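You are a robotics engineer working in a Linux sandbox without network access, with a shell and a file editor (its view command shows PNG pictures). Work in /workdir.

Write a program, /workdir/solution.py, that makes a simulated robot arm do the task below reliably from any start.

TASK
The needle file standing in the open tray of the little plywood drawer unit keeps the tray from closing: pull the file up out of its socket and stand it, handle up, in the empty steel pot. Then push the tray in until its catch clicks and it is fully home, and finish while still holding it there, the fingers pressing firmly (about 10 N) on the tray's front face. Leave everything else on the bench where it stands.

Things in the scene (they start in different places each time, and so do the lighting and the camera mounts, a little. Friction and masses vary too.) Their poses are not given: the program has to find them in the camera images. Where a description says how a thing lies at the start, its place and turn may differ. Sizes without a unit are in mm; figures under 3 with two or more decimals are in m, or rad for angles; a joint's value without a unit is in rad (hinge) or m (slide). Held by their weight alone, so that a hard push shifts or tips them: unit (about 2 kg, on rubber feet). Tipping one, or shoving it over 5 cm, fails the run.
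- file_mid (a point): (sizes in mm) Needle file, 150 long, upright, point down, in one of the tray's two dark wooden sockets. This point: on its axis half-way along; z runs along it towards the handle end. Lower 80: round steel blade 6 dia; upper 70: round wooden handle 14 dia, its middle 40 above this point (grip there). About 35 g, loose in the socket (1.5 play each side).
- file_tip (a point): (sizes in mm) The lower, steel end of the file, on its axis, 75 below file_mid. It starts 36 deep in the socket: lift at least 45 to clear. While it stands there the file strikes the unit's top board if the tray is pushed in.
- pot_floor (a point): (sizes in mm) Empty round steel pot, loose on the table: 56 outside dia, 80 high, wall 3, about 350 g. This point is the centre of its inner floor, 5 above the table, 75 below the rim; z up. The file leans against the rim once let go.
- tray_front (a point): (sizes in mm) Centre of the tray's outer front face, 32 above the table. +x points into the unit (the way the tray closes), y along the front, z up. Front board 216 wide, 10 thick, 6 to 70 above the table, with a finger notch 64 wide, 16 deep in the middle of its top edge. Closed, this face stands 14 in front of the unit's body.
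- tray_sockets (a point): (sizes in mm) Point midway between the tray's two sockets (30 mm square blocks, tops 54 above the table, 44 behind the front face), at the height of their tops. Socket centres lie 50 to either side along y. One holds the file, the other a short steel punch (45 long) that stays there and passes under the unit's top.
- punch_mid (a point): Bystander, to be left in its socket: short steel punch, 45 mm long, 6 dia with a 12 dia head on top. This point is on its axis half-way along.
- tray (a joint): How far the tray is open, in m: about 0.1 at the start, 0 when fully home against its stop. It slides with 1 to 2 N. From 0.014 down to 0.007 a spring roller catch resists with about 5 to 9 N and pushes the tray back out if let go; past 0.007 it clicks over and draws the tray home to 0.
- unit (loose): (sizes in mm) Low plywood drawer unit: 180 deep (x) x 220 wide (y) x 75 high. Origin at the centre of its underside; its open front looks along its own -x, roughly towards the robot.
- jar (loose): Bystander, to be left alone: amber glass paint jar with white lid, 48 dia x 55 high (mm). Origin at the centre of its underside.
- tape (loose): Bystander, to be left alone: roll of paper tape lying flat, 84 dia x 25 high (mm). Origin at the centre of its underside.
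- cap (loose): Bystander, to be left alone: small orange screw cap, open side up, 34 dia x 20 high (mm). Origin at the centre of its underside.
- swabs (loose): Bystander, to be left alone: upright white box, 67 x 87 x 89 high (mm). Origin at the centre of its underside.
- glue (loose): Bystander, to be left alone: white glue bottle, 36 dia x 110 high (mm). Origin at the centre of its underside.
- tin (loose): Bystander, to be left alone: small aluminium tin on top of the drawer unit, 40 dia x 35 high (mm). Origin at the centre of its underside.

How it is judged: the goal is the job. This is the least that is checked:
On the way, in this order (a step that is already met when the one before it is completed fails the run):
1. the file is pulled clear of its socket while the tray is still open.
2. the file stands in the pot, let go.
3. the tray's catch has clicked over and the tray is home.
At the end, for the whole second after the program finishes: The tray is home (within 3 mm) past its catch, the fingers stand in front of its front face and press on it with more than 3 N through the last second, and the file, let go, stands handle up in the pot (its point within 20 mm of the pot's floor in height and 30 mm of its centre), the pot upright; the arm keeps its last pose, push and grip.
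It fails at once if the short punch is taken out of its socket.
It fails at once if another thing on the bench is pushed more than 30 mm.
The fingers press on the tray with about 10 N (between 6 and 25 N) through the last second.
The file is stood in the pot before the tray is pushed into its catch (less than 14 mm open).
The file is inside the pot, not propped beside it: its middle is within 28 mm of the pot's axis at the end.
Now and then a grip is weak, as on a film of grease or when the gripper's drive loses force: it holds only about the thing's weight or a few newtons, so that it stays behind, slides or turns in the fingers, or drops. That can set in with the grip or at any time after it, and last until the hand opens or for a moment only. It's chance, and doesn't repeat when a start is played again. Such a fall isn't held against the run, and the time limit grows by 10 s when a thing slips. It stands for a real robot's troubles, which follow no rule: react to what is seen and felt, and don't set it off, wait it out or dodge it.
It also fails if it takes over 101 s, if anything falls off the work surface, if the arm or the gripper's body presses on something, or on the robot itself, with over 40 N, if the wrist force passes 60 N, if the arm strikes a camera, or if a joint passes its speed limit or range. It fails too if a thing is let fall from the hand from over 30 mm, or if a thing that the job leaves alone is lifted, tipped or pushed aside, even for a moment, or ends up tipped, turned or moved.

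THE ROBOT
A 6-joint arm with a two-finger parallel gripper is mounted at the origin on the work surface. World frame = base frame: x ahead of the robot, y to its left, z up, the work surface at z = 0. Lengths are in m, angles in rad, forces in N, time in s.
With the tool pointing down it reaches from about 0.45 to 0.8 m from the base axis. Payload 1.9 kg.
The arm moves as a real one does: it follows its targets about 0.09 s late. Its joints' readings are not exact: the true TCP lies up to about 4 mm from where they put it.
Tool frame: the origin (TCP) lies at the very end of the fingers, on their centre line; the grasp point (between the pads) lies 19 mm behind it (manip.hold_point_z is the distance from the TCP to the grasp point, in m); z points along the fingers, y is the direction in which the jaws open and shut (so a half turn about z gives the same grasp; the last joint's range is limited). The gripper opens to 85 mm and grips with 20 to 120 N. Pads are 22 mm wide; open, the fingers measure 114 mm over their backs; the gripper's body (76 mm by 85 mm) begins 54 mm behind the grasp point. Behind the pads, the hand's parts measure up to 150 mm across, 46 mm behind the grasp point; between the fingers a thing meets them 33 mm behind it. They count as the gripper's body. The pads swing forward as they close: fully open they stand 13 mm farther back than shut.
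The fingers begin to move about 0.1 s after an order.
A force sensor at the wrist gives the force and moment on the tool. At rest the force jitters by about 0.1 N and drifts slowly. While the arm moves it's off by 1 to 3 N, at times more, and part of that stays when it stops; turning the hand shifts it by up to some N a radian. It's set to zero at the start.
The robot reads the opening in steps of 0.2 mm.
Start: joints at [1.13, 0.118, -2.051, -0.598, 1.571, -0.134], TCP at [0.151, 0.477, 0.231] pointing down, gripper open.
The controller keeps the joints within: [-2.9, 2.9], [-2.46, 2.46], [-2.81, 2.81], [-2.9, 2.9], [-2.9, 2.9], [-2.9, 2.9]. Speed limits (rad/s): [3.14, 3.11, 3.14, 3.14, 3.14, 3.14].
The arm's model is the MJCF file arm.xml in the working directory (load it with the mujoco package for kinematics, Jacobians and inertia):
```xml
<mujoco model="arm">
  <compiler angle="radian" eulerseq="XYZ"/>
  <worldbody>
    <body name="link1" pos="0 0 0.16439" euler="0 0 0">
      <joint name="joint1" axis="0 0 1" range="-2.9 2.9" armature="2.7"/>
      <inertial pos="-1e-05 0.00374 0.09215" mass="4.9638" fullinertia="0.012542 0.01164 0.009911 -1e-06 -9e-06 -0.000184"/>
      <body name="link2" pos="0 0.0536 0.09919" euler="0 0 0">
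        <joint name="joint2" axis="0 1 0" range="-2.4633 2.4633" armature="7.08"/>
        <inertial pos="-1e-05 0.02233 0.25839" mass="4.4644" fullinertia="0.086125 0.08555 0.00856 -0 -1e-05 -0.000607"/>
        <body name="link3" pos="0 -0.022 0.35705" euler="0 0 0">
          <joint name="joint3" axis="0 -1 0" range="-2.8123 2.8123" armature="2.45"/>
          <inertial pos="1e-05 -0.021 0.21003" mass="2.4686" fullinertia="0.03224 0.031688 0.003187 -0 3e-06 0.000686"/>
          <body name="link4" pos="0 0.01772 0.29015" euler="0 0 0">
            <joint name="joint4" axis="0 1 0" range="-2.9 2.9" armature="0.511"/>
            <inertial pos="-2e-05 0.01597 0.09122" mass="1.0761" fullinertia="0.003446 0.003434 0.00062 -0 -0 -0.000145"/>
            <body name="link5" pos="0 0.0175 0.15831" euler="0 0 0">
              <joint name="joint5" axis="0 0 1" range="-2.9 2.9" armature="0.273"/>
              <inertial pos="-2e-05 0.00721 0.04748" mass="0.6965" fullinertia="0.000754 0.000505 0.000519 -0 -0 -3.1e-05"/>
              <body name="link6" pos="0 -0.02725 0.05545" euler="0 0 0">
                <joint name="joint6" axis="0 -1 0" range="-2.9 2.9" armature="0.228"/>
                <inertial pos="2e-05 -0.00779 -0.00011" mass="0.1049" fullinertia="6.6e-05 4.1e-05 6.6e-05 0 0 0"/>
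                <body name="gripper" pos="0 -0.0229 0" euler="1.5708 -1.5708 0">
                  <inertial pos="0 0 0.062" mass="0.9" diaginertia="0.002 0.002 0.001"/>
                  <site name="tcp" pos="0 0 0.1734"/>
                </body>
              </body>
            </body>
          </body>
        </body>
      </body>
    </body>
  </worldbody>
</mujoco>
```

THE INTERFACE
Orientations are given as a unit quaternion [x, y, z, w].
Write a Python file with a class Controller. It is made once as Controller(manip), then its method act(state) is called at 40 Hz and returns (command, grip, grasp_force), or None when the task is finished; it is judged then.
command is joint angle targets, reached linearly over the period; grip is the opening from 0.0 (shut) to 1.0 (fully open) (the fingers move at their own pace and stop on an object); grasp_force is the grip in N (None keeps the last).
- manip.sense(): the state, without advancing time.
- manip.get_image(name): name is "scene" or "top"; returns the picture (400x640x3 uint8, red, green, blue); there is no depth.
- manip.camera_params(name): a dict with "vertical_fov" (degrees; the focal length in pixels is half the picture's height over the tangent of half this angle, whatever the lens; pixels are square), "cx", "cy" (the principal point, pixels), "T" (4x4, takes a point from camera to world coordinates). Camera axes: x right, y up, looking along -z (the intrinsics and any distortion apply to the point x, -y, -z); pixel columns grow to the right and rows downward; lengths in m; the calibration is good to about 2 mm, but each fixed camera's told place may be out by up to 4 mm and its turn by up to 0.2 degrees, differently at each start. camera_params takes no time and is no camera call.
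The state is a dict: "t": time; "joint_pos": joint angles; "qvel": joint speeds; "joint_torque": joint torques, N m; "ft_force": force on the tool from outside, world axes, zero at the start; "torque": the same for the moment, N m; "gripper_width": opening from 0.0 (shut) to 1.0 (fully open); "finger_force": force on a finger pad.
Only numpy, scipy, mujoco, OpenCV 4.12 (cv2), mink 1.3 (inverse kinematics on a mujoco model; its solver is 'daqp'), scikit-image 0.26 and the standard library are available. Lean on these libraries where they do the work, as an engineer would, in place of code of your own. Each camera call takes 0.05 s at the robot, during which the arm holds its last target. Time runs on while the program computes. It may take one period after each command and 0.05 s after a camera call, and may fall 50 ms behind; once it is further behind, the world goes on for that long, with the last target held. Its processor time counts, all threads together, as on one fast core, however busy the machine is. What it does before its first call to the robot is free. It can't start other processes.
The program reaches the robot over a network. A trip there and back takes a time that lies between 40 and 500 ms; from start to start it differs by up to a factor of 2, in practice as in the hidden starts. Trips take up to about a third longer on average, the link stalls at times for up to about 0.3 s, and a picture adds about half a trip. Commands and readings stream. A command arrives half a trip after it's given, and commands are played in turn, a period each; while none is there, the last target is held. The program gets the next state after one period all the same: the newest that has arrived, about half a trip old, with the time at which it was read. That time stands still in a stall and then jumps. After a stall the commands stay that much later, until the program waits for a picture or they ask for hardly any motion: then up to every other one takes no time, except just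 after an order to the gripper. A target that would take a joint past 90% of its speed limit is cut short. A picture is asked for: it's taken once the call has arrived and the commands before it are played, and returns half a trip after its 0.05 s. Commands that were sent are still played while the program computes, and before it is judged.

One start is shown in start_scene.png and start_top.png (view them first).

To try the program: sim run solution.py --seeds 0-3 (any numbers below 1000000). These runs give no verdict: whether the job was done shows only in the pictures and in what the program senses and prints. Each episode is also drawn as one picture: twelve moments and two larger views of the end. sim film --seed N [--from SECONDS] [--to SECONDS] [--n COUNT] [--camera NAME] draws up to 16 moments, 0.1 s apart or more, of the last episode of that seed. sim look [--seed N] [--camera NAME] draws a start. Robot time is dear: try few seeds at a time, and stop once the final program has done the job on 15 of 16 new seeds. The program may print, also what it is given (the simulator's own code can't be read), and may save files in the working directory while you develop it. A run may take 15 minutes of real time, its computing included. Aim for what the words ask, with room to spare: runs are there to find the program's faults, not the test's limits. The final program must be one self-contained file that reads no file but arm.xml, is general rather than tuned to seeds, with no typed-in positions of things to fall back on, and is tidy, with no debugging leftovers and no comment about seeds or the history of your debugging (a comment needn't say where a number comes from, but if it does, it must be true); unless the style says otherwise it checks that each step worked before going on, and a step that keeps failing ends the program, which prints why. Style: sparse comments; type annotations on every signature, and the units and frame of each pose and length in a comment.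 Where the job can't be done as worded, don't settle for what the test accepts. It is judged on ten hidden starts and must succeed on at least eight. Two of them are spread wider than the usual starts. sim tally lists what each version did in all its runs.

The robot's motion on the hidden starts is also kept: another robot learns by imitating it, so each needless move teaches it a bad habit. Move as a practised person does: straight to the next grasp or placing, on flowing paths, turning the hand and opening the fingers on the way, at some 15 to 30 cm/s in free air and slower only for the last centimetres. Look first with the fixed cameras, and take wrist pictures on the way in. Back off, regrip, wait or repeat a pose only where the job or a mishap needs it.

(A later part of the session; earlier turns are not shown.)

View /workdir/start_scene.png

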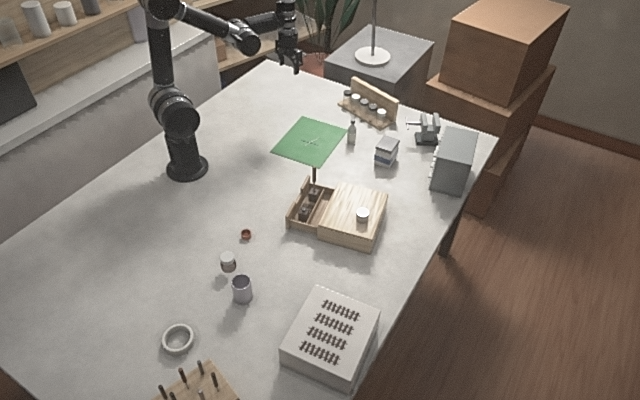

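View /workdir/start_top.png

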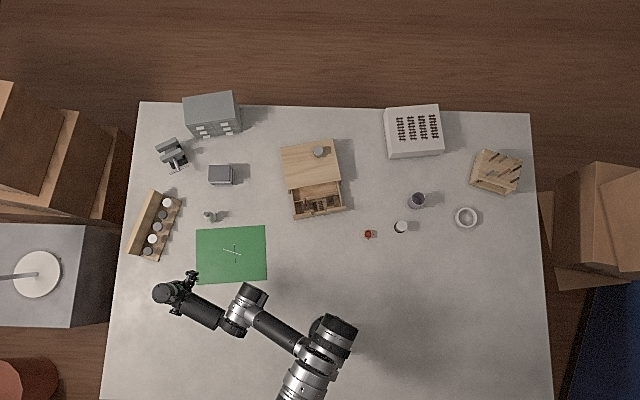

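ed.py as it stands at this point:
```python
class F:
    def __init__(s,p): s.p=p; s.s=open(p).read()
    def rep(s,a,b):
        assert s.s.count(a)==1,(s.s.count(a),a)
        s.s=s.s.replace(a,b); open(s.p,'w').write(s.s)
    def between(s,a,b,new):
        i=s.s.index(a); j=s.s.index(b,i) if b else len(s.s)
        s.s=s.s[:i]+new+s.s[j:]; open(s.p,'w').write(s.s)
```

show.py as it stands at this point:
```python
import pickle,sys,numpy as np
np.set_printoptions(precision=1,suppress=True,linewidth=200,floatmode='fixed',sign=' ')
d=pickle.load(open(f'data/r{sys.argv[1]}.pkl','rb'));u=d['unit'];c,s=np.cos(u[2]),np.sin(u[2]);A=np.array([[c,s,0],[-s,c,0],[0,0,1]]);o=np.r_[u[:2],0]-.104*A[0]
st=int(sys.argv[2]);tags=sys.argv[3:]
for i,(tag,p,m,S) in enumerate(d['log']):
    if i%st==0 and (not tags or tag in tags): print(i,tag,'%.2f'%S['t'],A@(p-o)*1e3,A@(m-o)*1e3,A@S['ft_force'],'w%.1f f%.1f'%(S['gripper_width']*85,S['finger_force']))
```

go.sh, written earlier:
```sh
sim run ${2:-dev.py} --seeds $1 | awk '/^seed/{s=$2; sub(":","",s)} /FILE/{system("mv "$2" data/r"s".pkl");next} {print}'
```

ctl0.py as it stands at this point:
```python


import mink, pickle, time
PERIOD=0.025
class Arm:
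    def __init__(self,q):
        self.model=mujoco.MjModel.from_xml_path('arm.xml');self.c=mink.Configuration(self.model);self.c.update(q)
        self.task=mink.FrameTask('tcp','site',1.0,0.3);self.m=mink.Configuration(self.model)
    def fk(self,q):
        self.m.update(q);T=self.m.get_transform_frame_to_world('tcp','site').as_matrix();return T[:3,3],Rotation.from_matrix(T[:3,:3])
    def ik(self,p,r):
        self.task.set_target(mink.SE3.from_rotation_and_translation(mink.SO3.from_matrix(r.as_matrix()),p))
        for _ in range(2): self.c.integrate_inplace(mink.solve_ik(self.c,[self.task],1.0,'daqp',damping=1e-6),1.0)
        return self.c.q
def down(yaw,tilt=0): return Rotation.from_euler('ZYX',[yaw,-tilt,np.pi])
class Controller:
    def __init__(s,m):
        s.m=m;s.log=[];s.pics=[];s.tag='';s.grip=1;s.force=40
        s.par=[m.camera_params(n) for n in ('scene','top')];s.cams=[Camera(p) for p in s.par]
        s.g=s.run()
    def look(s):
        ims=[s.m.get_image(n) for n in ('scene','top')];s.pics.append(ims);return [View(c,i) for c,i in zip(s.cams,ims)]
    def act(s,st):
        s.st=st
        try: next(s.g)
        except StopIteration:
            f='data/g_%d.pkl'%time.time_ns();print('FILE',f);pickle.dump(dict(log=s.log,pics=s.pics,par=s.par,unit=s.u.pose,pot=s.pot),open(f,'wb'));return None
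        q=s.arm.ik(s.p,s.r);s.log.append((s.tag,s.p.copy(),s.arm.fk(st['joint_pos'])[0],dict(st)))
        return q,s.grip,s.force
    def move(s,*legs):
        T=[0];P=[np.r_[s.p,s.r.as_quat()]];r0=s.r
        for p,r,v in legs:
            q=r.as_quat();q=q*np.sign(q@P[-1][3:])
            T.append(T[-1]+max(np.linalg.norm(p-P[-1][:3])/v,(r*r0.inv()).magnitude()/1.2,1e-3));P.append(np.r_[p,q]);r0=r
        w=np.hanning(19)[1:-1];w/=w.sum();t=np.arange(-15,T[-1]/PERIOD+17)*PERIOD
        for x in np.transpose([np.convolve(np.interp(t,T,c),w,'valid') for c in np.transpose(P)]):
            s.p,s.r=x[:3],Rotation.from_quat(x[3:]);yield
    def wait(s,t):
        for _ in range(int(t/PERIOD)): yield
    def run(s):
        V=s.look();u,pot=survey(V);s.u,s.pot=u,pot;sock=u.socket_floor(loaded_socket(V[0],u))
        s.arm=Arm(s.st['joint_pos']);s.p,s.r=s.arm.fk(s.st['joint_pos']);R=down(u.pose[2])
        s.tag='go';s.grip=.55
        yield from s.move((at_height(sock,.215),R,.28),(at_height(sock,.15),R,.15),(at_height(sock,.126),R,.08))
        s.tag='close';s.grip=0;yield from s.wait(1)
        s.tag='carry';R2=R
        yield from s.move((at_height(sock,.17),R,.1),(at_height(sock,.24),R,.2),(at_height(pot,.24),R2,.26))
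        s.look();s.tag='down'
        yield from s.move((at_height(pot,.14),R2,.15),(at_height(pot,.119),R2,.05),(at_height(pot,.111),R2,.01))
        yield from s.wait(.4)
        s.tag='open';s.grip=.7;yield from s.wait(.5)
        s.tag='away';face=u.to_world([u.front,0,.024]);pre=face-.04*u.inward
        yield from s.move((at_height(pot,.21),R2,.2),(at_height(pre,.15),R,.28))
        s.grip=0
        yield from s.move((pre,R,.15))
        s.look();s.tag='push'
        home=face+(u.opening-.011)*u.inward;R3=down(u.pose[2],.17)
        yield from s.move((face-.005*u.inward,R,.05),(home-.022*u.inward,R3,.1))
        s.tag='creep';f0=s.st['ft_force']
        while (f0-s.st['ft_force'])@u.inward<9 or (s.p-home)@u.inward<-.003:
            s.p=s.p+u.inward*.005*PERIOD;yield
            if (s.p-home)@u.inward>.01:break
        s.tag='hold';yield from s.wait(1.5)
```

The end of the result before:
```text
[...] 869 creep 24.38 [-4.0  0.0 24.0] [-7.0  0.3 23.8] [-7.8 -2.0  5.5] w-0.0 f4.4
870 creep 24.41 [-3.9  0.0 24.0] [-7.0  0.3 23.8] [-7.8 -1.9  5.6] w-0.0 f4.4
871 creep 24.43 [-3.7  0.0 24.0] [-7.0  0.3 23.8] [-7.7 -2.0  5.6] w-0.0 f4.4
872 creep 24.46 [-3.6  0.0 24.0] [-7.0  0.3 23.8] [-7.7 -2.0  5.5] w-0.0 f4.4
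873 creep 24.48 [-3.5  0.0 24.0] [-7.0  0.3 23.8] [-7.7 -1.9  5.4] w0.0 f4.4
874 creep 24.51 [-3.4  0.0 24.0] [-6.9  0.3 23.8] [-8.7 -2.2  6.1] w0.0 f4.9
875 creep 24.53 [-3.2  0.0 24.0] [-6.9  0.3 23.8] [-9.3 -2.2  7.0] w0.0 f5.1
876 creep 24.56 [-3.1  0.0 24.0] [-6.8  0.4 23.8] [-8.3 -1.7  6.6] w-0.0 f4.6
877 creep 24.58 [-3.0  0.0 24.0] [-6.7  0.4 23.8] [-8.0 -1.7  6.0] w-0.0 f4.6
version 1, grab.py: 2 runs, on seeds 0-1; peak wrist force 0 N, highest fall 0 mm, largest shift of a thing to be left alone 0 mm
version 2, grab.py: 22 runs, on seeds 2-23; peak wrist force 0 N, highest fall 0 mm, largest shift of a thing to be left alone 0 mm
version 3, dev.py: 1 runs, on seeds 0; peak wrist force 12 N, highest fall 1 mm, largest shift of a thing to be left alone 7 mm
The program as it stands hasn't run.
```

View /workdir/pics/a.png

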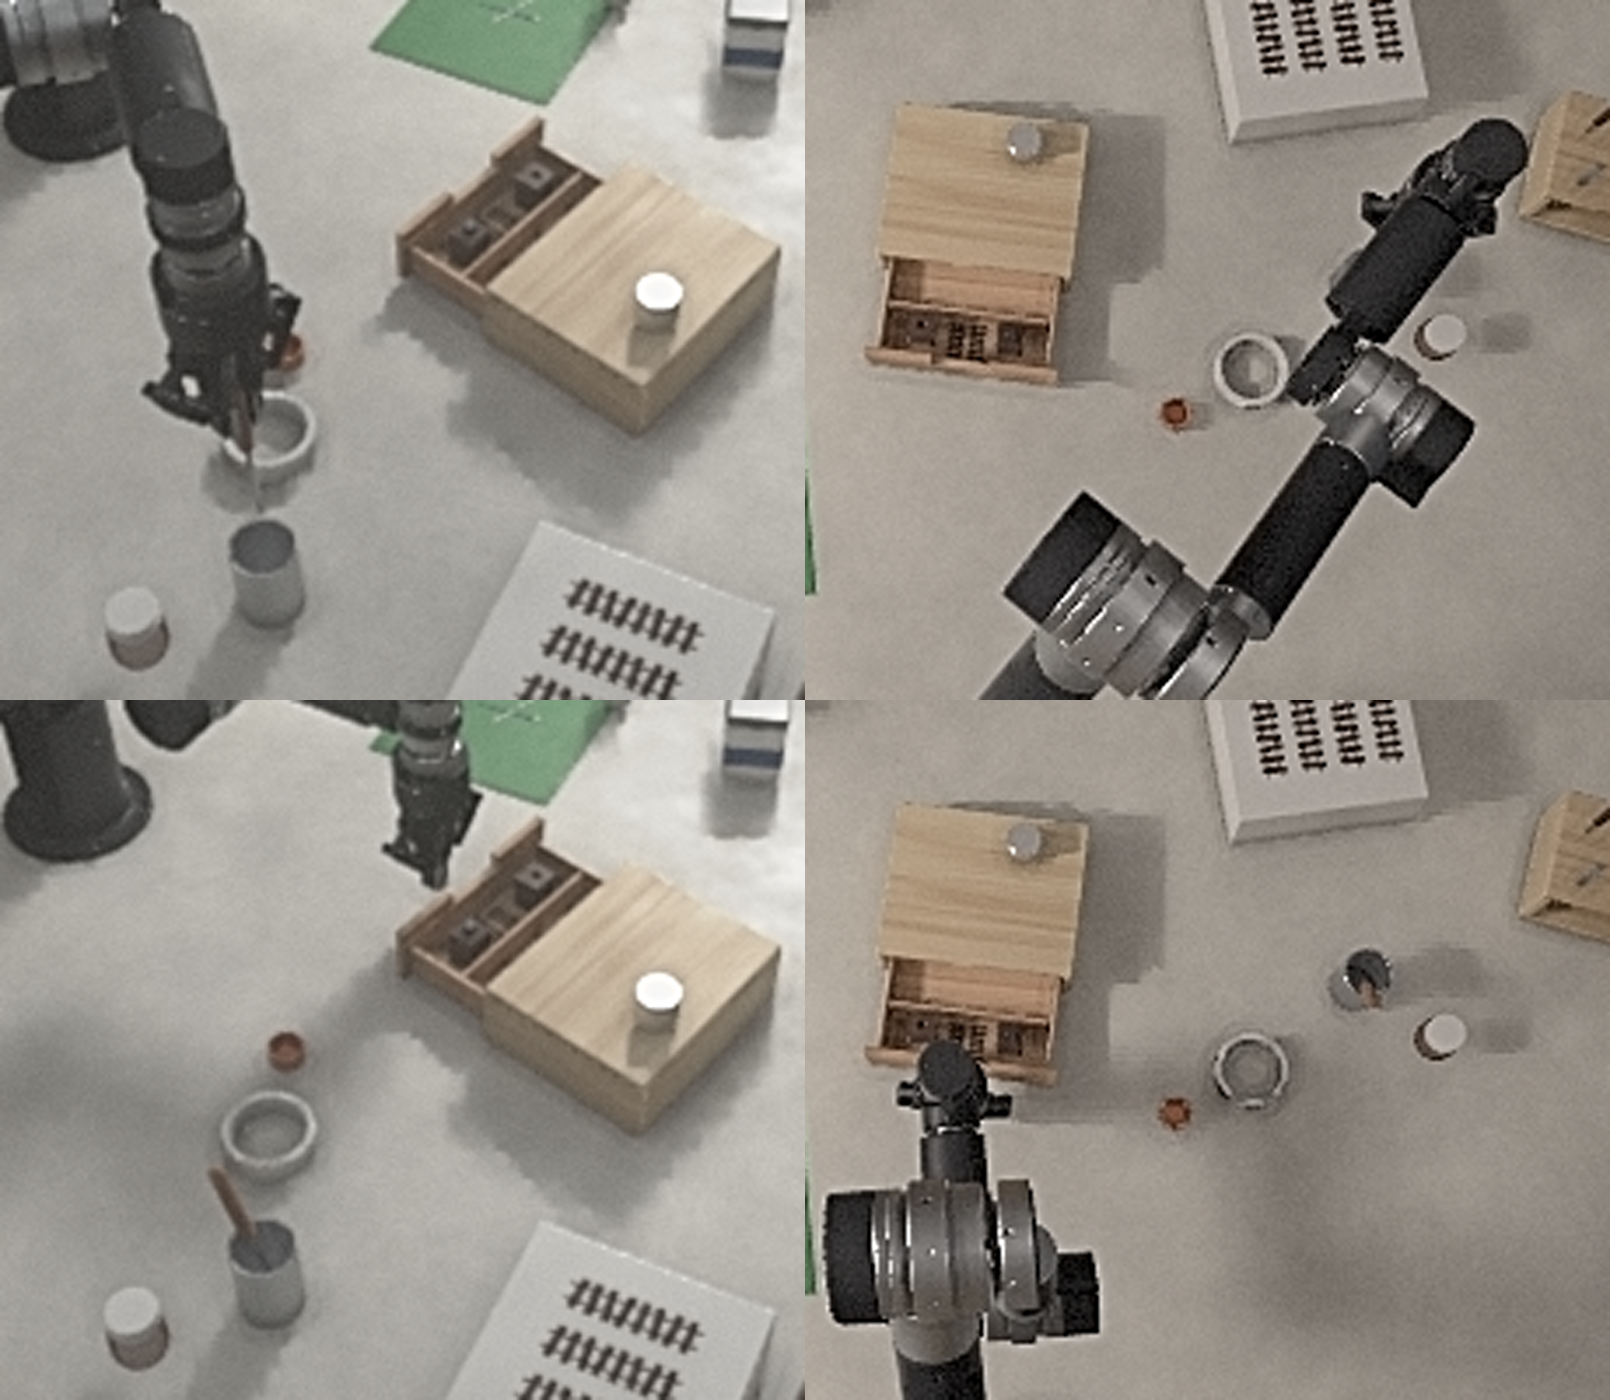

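```bash
cd /workdir; python - <<'E'
from ed import F
f=F('ctl0.py')
f.between("        while (f0","        s.tag='hold'","""        while (s.p-home)@u.inward<.018:
            x=(s.p-home)@u.inward;F=s.st['ft_force']-f0
            s.p=s.p+u.inward*(.01 if x<-.002 else .003)*PERIOD
            if -F@u.inward>4 and x>0: s.p=s.p+UP*(F[2]-(0 if x<.011 else 9))*.00025*PERIOD
            if -F@u.inward>22: break
            yield
""")
f.rep("s.tag='creep';f0=s.st['ft_force']","s.tag='creep'")
f.rep("s.tag='push'","s.tag='push';yield;f0=s.st['ft_force']")
f.rep("s.wait(1.5)","s.wait(.8)")
E
cat perc.py ctl0.py > dev.py; sh go.sh 1-3; for s in 1 2 3; do python show.py $s 20 close carry| head -7; python show.py $s 10 open | head -1;python show.py $s 5 push | head -1;  python show.py $s 10 creep hold; done
```

```text
seed 1: ran (28.42 s, 0.42 s of it while the program computed)
  peaks (forces smoothed over 0.04 s; joint_speed as a share of its limit): {'wrist_N': 14.31, 'joint_speed': 0.28}
  printed:
seed 2: ran (29.31 s, 0.33 s of it while the program computed)
  peaks (forces smoothed over 0.04 s; joint_speed as a share of its limit): {'wrist_N': 15.02, 'joint_speed': 0.22}
  printed:
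seed 3: ran (27.22 s, 0.28 s of it while the program computed)
  peaks (forces smoothed over 0.04 s; joint_speed as a share of its limit): {'wrist_N': 24.75, 'joint_speed': 0.27}
  printed:
seed 1 drawn, picture: /workdir/pics/film_28_1.png
seed 2 drawn, picture: /workdir/pics/film_28_2.png
seed 3 drawn, picture: /workdir/pics/film_28_3.png
3 run
140 close 4.57 [-55.5 -50.0 126.0] [-55.6 -50.1 128.1] [ 0.0  0.2 -0.4] w46.7 f0.0
160 close 5.07 [-55.5 -50.0 126.0] [-55.3 -50.2 126.6] [-0.8  0.4  2.9] w12.8 f38.9
180 carry 5.58 [-55.5 -50.0 129.3] [-55.2 -50.3 126.5] [-1.0  0.8  5.7] w12.8 f39.2
200 carry 6.08 [-55.5 -50.0 183.1] [-57.6 -49.3 137.0] [-0.4 -0.3  0.0] w12.8 f39.0
220 carry 6.57 [ -61.1 -104.3  240.0] [-56.4 -49.8 208.1] [-0.8  0.7 -0.2] w12.8 f38.9
240 carry 7.08 [ -74.4 -233.6  240.0] [ -65.1 -141.9  241.8] [-0.4  0.8  0.2] w12.8 f39.0
370 open 11.13 [ -80.3 -290.5  111.0] [ -80.3 -290.6  111.1] [-0.1  0.0  0.7] w13.6 f5.5
520 push 15.67 [-139.3   -0.0   24.0] [-139.8    0.2   24.2] [-0.6 -0.0 -0.1] w0.0 f0.0
590 creep 17.41 [-32.7  -0.0  24.0] [-44.7   0.1  23.5] [-2.5 -0.4 -1.9] w0.0 f0.8
600 creep 17.67 [-30.2  -0.0  24.0] [-33.1   0.1  23.7] [-1.8  0.3 -1.4] w0.0 f0.6
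610 creep 17.92 [-27.7  -0.0  24.0] [-30.1  -0.2  25.7] [-1.4  0.5 -0.9] w0.0 f0.6
620 creep 18.17 [-25.2  -0.0  24.0] [-27.9  -0.1  25.0] [-1.9 -0.2  1.4] w0.0 f0.6
630 creep 18.41 [-22.7  -0.0  24.0] [-26.0   0.0  24.3] [-1.8 -0.4  1.3] w0.0 f0.6
640 creep 18.67 [-20.2  -0.0  24.0] [-23.5   0.1  24.1] [-1.5 -0.7  1.1] w0.0 f0.6
650 creep 18.92 [-17.7  -0.0  24.0] [-21.1   0.2  24.0] [-4.1 -1.1  2.2] w0.0 f1.8
660 creep 19.16 [-15.2  -0.0  24.0] [-19.1   0.1  23.9] [-9.2 -0.1  5.6] w0.0 f4.1
670 creep 19.41 [-12.9  -0.0  24.0] [-16.5   0.1  24.0] [-6.0 -0.6  3.8] w0.0 f2.8
680 creep 19.65 [-12.2  -0.0  24.0] [-13.9   0.1  24.0] [-4.3 -0.0  2.7] w0.0 f1.7
690 creep 19.92 [-11.4  -0.0  24.0] [-12.4   0.1  24.0] [-2.9 -0.6  1.8] w0.0 f1.1
700 creep 20.17 [-10.7  -0.0  24.0] [-11.6   0.1  24.0] [-2.3 -0.2  1.3] w0.0 f0.8
710 creep 20.41 [-9.9 -0.0 24.0] [-11.0   0.1  24.0] [-1.6  0.0  0.5] w0.0 f0.5
720 creep 20.66 [-9.2 -0.0 24.0] [-10.2   0.1  24.0] [-1.1 -0.5  0.4] w0.0 f0.2
730 creep 20.92 [-8.4 -0.0 24.0] [-9.5  0.1 23.9] [-1.0 -0.1 -0.2] w0.0 f0.0
740 creep 21.17 [-7.7 -0.0 24.0] [-8.7  0.0 24.0] [-0.5 -0.2 -0.2] w0.0 f0.0
750 creep 21.41 [-6.9 -0.0 24.0] [-8.0  0.0 24.0] [-0.5  0.0  0.0] w0.0 f0.0
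760 creep 21.67 [-6.2 -0.0 24.0] [-7.2 -0.0 24.0] [-1.4  0.2  0.4] w0.0 f0.4
770 creep 21.92 [-5.4 -0.0 24.2] [-6.9 -0.0 23.8] [-9.9  1.5  6.0] w-0.0 f4.7
780 creep 22.16 [-4.7 -0.0 24.6] [-6.4 -0.1 23.8] [-10.8   1.2   6.3] w-0.0 f5.2
790 creep 22.41 [-3.9 -0.0 25.0] [-5.8 -0.2 23.8] [-10.7   0.8   5.5] w-0.0 f5.0
800 creep 22.67 [-3.2 -0.0 25.3] [-5.2 -0.2 23.9] [-10.4   0.8   4.9] w-0.0 f4.9
810 creep 22.92 [-2.4 -0.0 25.6] [-4.7 -0.2 23.9] [-9.6  0.7  3.8] w-0.0 f4.7
820 creep 23.17 [-1.7 -0.0 25.8] [-4.1 -0.2 24.0] [-9.2  0.5  2.4] w-0.0 f4.4
830 creep 23.42 [-0.9 -0.0 25.9] [-3.5 -0.2 24.1] [-8.4  0.2  0.6] w-0.0 f4.0
840 creep 23.67 [-0.2 -0.0 25.9] [-2.9 -0.2 24.2] [-7.6  0.1 -1.8] w0.0 f3.6
850 creep 23.92 [ 0.6 -0.0 25.4] [-2.1 -0.2 24.2] [-7.9 -0.0 -1.2] w0.0 f3.7
860 creep 24.17 [ 1.3 -0.0 24.8] [-1.2 -0.1 24.1] [-8.7  0.6  0.4] w0.0 f4.0
870 creep 24.42 [ 2.1 -0.0 24.3] [-0.1 -0.2 24.0] [-9.7  0.9  2.9] w-0.0 f4.5
880 creep 24.67 [ 2.8 -0.0 24.0] [ 0.9 -0.3 23.9] [-10.2   0.9   4.9] w-0.0 f4.9
890 creep 24.90 [ 3.6 -0.0 23.8] [ 1.8 -0.3 23.9] [-10.8   0.6   6.2] w-0.0 f5.2
900 creep 25.17 [ 4.3 -0.0 23.7] [ 2.7 -0.4 23.8] [-11.0   0.7   7.4] w-0.0 f5.4
910 creep 25.41 [ 5.1 -0.0 23.6] [ 3.5 -0.4 23.8] [-11.5   0.6   7.8] w-0.0 f5.5
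920 creep 25.66 [ 5.8 -0.0 23.6] [ 4.3 -0.5 23.8] [-11.6   0.8   8.1] w-0.0 f5.6
930 creep 25.92 [ 6.6 -0.0 23.5] [ 5.1 -0.5 23.8] [-11.6   0.9   8.3] w-0.0 f5.6
940 hold 26.16 [ 7.0 -0.0 23.5] [ 5.9 -0.6 23.8] [-12.0   0.5   8.3] w-0.0 f5.7
950 hold 26.42 [ 7.0 -0.0 23.5] [ 6.6 -0.6 23.8] [-11.8   0.4   8.2] w-0.0 f5.6
960 hold 26.67 [ 7.0 -0.0 23.5] [ 6.7 -0.6 23.8] [-11.8   0.4   8.5] w-0.0 f5.7
120 close 4.03 [-54.5 -50.0 126.0] [-54.1 -50.1 136.1] [ 0.2 -0.6 -0.6] w46.7 f0.0
140 close 4.52 [-54.5 -50.0 126.0] [-54.2 -50.1 126.7] [ 0.2 -0.1  0.4] w21.0 f0.0
160 carry 5.03 [-54.5 -50.0 126.2] [-54.1 -50.1 126.5] [-0.0 -0.6  5.4] w12.8 f39.1
180 carry 5.53 [-54.5 -50.0 164.5] [-55.8 -50.5 126.8] [ 0.5  0.6 -1.8] w12.8 f38.9
200 carry 6.03 [-53.5 -73.7 238.8] [-56.2 -50.6 182.8] [-0.2 -0.1 -0.4] w12.8 f39.0
220 carry 6.52 [ -47.8 -202.0  240.0] [ -50.9 -102.8  241.4] [ 0.3 -0.7 -0.3] w12.8 f38.9
240 carry 7.02 [ -42.1 -331.8  240.0] [ -46.9 -233.4  239.3] [ 0.5 -0.2 -0.7] w12.8 f38.9
380 open 11.38 [ -36.6 -458.6  111.0] [ -35.3 -459.4  113.1] [-2.1  0.9 11.2] w12.8 f40.2
555 push 16.57 [-138.3    0.0   24.0] [-138.7   -0.0   23.6] [ 0.0 -0.3  0.1] w0.0 f0.0
630 creep 18.46 [-31.5  -0.0  24.0] [-45.4  -0.3  23.4] [-1.6  0.5 -1.5] w0.0 f0.8
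640 creep 18.71 [-29.0  -0.0  24.0] [-33.1  -0.3  23.6] [-1.2 -0.5 -1.1] w0.0 f0.6
650 creep 18.95 [-26.5  -0.0  24.0] [-30.0   0.2  25.6] [-1.5 -0.2 -1.1] w0.0 f0.6
660 creep 19.21 [-24.0  -0.0  24.0] [-27.7   0.1  24.9] [-1.7  0.1  1.3] w0.0 f0.6
670 creep 19.46 [-21.5  -0.0  24.0] [-26.5  -0.1  24.2] [-1.2  0.2  1.0] w0.0 f0.6
680 creep 19.71 [-19.0  -0.0  24.0] [-24.0  -0.1  24.1] [-1.6 -0.1  1.3] w0.0 f0.6
690 creep 19.95 [-16.5  -0.0  24.0] [-21.6  -0.2  24.0] [-1.2  0.7  0.7] w0.0 f0.6
700 creep 20.21 [-14.0  -0.0  24.0] [-19.6  -0.1  23.9] [-9.2 -1.8  6.2] w0.0 f4.4
710 creep 20.46 [-12.4  -0.0  24.0] [-16.9  -0.1  23.9] [-6.3 -1.0  4.6] w-0.0 f3.0
720 creep 20.71 [-11.6  -0.0  24.0] [-14.2  -0.2  24.0] [-3.5 -0.6  2.7] w-0.0 f1.8
730 creep 20.95 [-10.9  -0.0  24.0] [-12.3  -0.1  24.0] [-2.2 -0.6  1.8] w-0.0 f1.0
740 creep 21.20 [-10.1  -0.0  24.0] [-11.6  -0.1  24.0] [-2.1 -0.6  1.4] w-0.0 f0.7
750 creep 21.45 [-9.4 -0.0 24.0] [-10.9  -0.1  24.0] [-1.2 -0.6  0.6] w-0.0 f0.4
760 creep 21.70 [-8.6 -0.0 24.0] [-10.2  -0.0  23.9] [-0.6 -0.7  0.5] w-0.0 f0.2
770 creep 21.96 [-7.9 -0.0 24.0] [-9.4  0.0 24.0] [-0.1 -0.9  0.0] w0.0 f0.0
780 creep 22.21 [-7.1 -0.0 24.0] [-8.7  0.0 24.0] [-0.1 -0.3  0.2] w0.0 f0.0
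790 creep 22.46 [-6.4 -0.0 24.0] [-7.9 -0.0 24.0] [-0.3 -0.8  0.1] w0.0 f0.0
800 creep 22.71 [-5.6 -0.0 24.0] [-7.3  0.0 23.9] [-2.6 -1.5  1.5] w0.0 f1.1
810 creep 22.96 [-4.9 -0.0 24.3] [-7.0  0.1 23.8] [-10.9  -3.2   6.8] w0.0 f5.2
820 creep 23.20 [-4.1 -0.0 24.7] [-6.5  0.3 23.8] [-11.2  -3.0   7.4] w0.0 f5.4
830 creep 23.46 [-3.4 -0.0 25.2] [-5.9  0.4 23.8] [-11.3  -2.3   6.8] w0.0 f5.3
840 creep 23.71 [-2.6 -0.0 25.6] [-5.3  0.5 23.8] [-11.4  -1.7   6.6] w-0.0 f5.4
850 creep 23.95 [-1.9 -0.0 26.0] [-4.8  0.6 23.8] [-11.2  -1.3   6.7] w-0.0 f5.4
860 creep 24.21 [-1.1 -0.0 26.4] [-4.2  0.7 23.9] [-10.7  -0.9   6.2] w-0.0 f5.3
870 creep 24.45 [-0.4 -0.0 26.7] [-3.7  0.7 23.9] [-10.6  -0.9   5.6] w-0.0 f5.2
880 creep 24.71 [ 0.4 -0.0 26.8] [-3.1  0.7 23.9] [-10.5  -0.9   5.0] w-0.0 f5.1
890 creep 24.96 [ 1.1 -0.0 26.5] [-2.5  0.7 24.0] [-9.9 -0.5  4.2] w-0.0 f5.0
900 creep 25.20 [ 1.9 -0.0 26.1] [-1.9  0.7 24.1] [-9.0 -0.1  1.2] w-0.0 f4.4
910 creep 25.46 [ 2.6 -0.0 25.5] [-1.1  0.6 24.3] [-7.6  0.2 -3.1] w0.0 f3.5
920 creep 25.70 [ 3.4 -0.0 24.8] [-0.3  0.5 24.2] [-8.1 -0.5 -1.6] w0.0 f3.8
930 creep 25.96 [ 4.1 -0.0 24.2] [  0.9   0.6  24.1] [-9.0 -1.0  1.9] w0.0 f4.5
940 creep 26.20 [ 4.9 -0.0 23.9] [  1.9   0.7  23.9] [-10.5  -1.5   5.2] w0.0 f5.2
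950 creep 26.46 [ 5.6 -0.0 23.7] [  3.0   0.9  23.8] [-11.5  -1.6   7.0] w0.0 f5.6
960 creep 26.71 [ 6.4 -0.0 23.6] [  4.0   0.9  23.8] [-11.6  -1.8   7.5] w-0.0 f5.6
970 hold 26.95 [ 7.1 -0.0 23.5] [  4.8   1.0  23.8] [-12.3  -1.5   8.7] w-0.0 f5.9
980 hold 27.20 [ 7.1 -0.0 23.5] [  5.6   1.1  23.8] [-12.3  -1.2   8.8] w-0.0 f5.9
990 hold 27.46 [ 7.1 -0.0 23.5] [  6.3   1.1  23.8] [-12.3  -1.2   9.0] w-0.0 f5.9
1000 hold 27.71 [ 7.1 -0.0 23.5] [  6.4   1.1  23.8] [-12.3  -1.2   9.2] w-0.0 f5.9
140 close 4.35 [-56.5  50.0 126.0] [-56.6  49.8 126.7] [-0.6 -0.6 -0.8] w46.7 f0.0
160 close 4.85 [-56.5  50.0 126.0] [-56.3  49.7 126.4] [-0.9  0.1  2.7] w12.8 f38.9
180 carry 5.34 [-56.5  50.0 132.4] [-56.2  49.7 126.3] [-0.9  0.1  4.4] w12.8 f39.1
200 carry 5.85 [-56.5  50.0 192.3] [-58.2  50.2 147.6] [-0.3 -0.5 -0.9] w12.8 f38.9
220 carry 6.35 [-91.2  -8.0 240.0] [-59.1  47.9 225.5] [ 0.2  1.7 -0.6] w12.8 f39.0
240 carry 6.85 [-154.6 -113.9  240.0] [-116.1  -49.4  239.6] [-0.2 -0.4 -1.4] w12.8 f39.0
360 open 10.59 [-160.3 -123.5  111.0] [-159.3 -124.4  112.6] [-2.4  1.9 11.9] w12.8 f40.5
485 push 14.41 [-140.5   -0.0   24.0] [-141.5    0.5   23.2] [-0.0 -0.2 -0.6] w0.0 f0.0
560 creep 16.29 [-32.2  -0.0  24.0] [-38.3   0.2  23.4] [-1.3 -0.8 -1.4] w0.0 f0.7
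570 creep 16.54 [-29.7  -0.0  24.0] [-32.9   0.2  23.8] [-1.9 -0.3 -2.0] w0.0 f0.7
580 creep 16.79 [-27.2  -0.0  24.0] [-29.4  -0.2  25.3] [-1.7 -0.3 -0.5] w0.0 f0.6
590 creep 17.04 [-24.7  -0.0  24.0] [-27.2  -0.1  24.8] [-1.3 -0.3  1.2] w0.0 f0.6
600 creep 17.29 [-22.2  -0.0  24.0] [-25.1   0.1  24.2] [-1.0 -0.9  0.9] w0.0 f0.6
610 creep 17.54 [-19.7  -0.0  24.0] [-22.7   0.2  24.1] [-1.5 -1.0  0.6] w0.0 f0.6
620 creep 17.78 [-17.2  -0.0  24.0] [-20.9   0.1  23.9] [-9.8  0.4  7.0] w-0.0 f4.9
630 creep 18.03 [-14.7  -0.0  24.0] [-18.2   0.1  24.0] [-7.0 -0.5  5.0] w-0.0 f3.3
640 creep 18.29 [-12.8  -0.0  24.0] [-15.4   0.2  24.0] [-3.8 -0.7  3.4] w-0.0 f2.1
650 creep 18.54 [-12.0  -0.0  24.0] [-12.8   0.2  24.1] [-1.6 -0.6  1.5] w-0.0 f0.9
660 creep 18.79 [-11.3  -0.0  24.0] [-12.2   0.1  24.0] [-1.3 -0.1  0.9] w-0.0 f0.7
670 creep 19.04 [-10.5  -0.0  24.0] [-11.4   0.1  23.9] [-0.8 -0.1  0.5] w-0.0 f0.4
680 creep 19.29 [-9.8 -0.0 24.0] [-10.7   0.1  23.9] [-0.5 -0.3  0.0] w-0.0 f0.1
690 creep 19.53 [-9.0 -0.0 24.0] [-10.0  -0.0  24.0] [-0.1 -0.7 -0.3] w0.0 f0.0
700 creep 19.79 [-8.3 -0.0 24.0] [-9.2  0.0 24.0] [ 0.1 -0.7 -0.2] w0.0 f0.0
710 creep 20.03 [-7.5 -0.0 24.0] [-8.5  0.0 24.0] [-0.1 -0.0 -0.0] w0.0 f0.0
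720 creep 20.29 [-6.8 -0.0 24.1] [-8.1 -0.0 23.8] [-7.5  0.8  4.2] w-0.0 f3.6
730 creep 20.54 [-6.0 -0.0 24.6] [-7.9 -0.1 23.7] [-15.5   2.2  10.4] w-0.0 f7.7
740 creep 20.79 [-5.3 -0.0 25.3] [-7.3 -0.2 23.7] [-15.2   1.2  10.6] w-0.0 f7.5
750 creep 21.03 [-4.5  0.0 26.1] [-6.8 -0.3 23.6] [-16.3   1.5  13.8] w-0.0 f8.2
760 creep 21.29 [-3.8  0.0 27.1] [-6.2 -0.3 23.5] [-18.1   1.1  17.0] w-0.0 f8.9
770 creep 21.54 [-3.0  0.0 28.0] [-6.0 -0.3 23.8] [-15.3   0.1  11.0] w-0.0 f7.6
780 creep 21.79 [-2.3  0.0 28.6] [-5.8 -0.3 23.9] [-12.9  -0.7   6.5] w-0.0 f6.5
790 creep 22.04 [-1.5  0.0 28.9] [-5.3 -0.2 24.0] [-11.4  -1.0   3.3] w-0.0 f5.8
800 creep 22.29 [-0.8  0.0 29.1] [-4.8 -0.2 24.1] [-10.8  -1.0   1.9] w0.0 f5.4
810 creep 22.54 [-0.0  0.0 29.2] [-4.1 -0.1 24.1] [-10.5  -1.0   0.9] w0.0 f5.2
820 creep 22.78 [  0.7   0.0  28.7] [-3.4  0.0 24.2] [-9.6 -1.0 -0.7] w0.0 f4.9
830 creep 23.04 [  1.5   0.0  28.0] [-2.6  0.1 24.4] [-7.1 -1.0 -5.4] w0.0 f3.8
840 creep 23.29 [  2.2   0.0  27.0] [-1.5  0.2 24.9] [-6.3 -0.2 -7.8] w-0.0 f3.3
850 creep 23.52 [  3.0   0.0  26.2] [-0.4  0.1 24.8] [-9.3  0.4 -1.8] w-0.0 f4.7
860 creep 23.79 [  3.7   0.0  25.8] [ 0.8 -0.1 24.5] [-12.4   0.9   4.8] w-0.0 f6.1
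870 creep 24.04 [  4.5   0.0  25.7] [ 1.8 -0.2 24.5] [-12.4   0.7   5.7] w-0.0 f6.3
880 creep 24.29 [  5.2   0.0  25.4] [ 2.8 -0.3 24.5] [-12.1   0.6   3.6] w-0.0 f5.9
890 creep 24.54 [  6.0   0.0  25.2] [ 3.6 -0.3 24.5] [-12.4   0.3   5.0] w-0.0 f6.2
900 creep 24.79 [  6.7   0.0  25.0] [ 4.5 -0.4 24.5] [-13.3   0.3   6.1] w-0.0 f6.5
910 hold 25.04 [  7.0   0.0  24.9] [ 5.4 -0.5 24.4] [-13.3   0.8   7.1] w-0.0 f6.7
920 hold 25.29 [  7.0   0.0  24.9] [ 5.9 -0.5 24.4] [-13.4   0.8   7.4] w-0.0 f6.7
930 hold 25.54 [  7.0   0.0  24.9] [ 5.9 -0.5 24.4] [-13.5   0.7   7.4] w-0.0 f6.7
```

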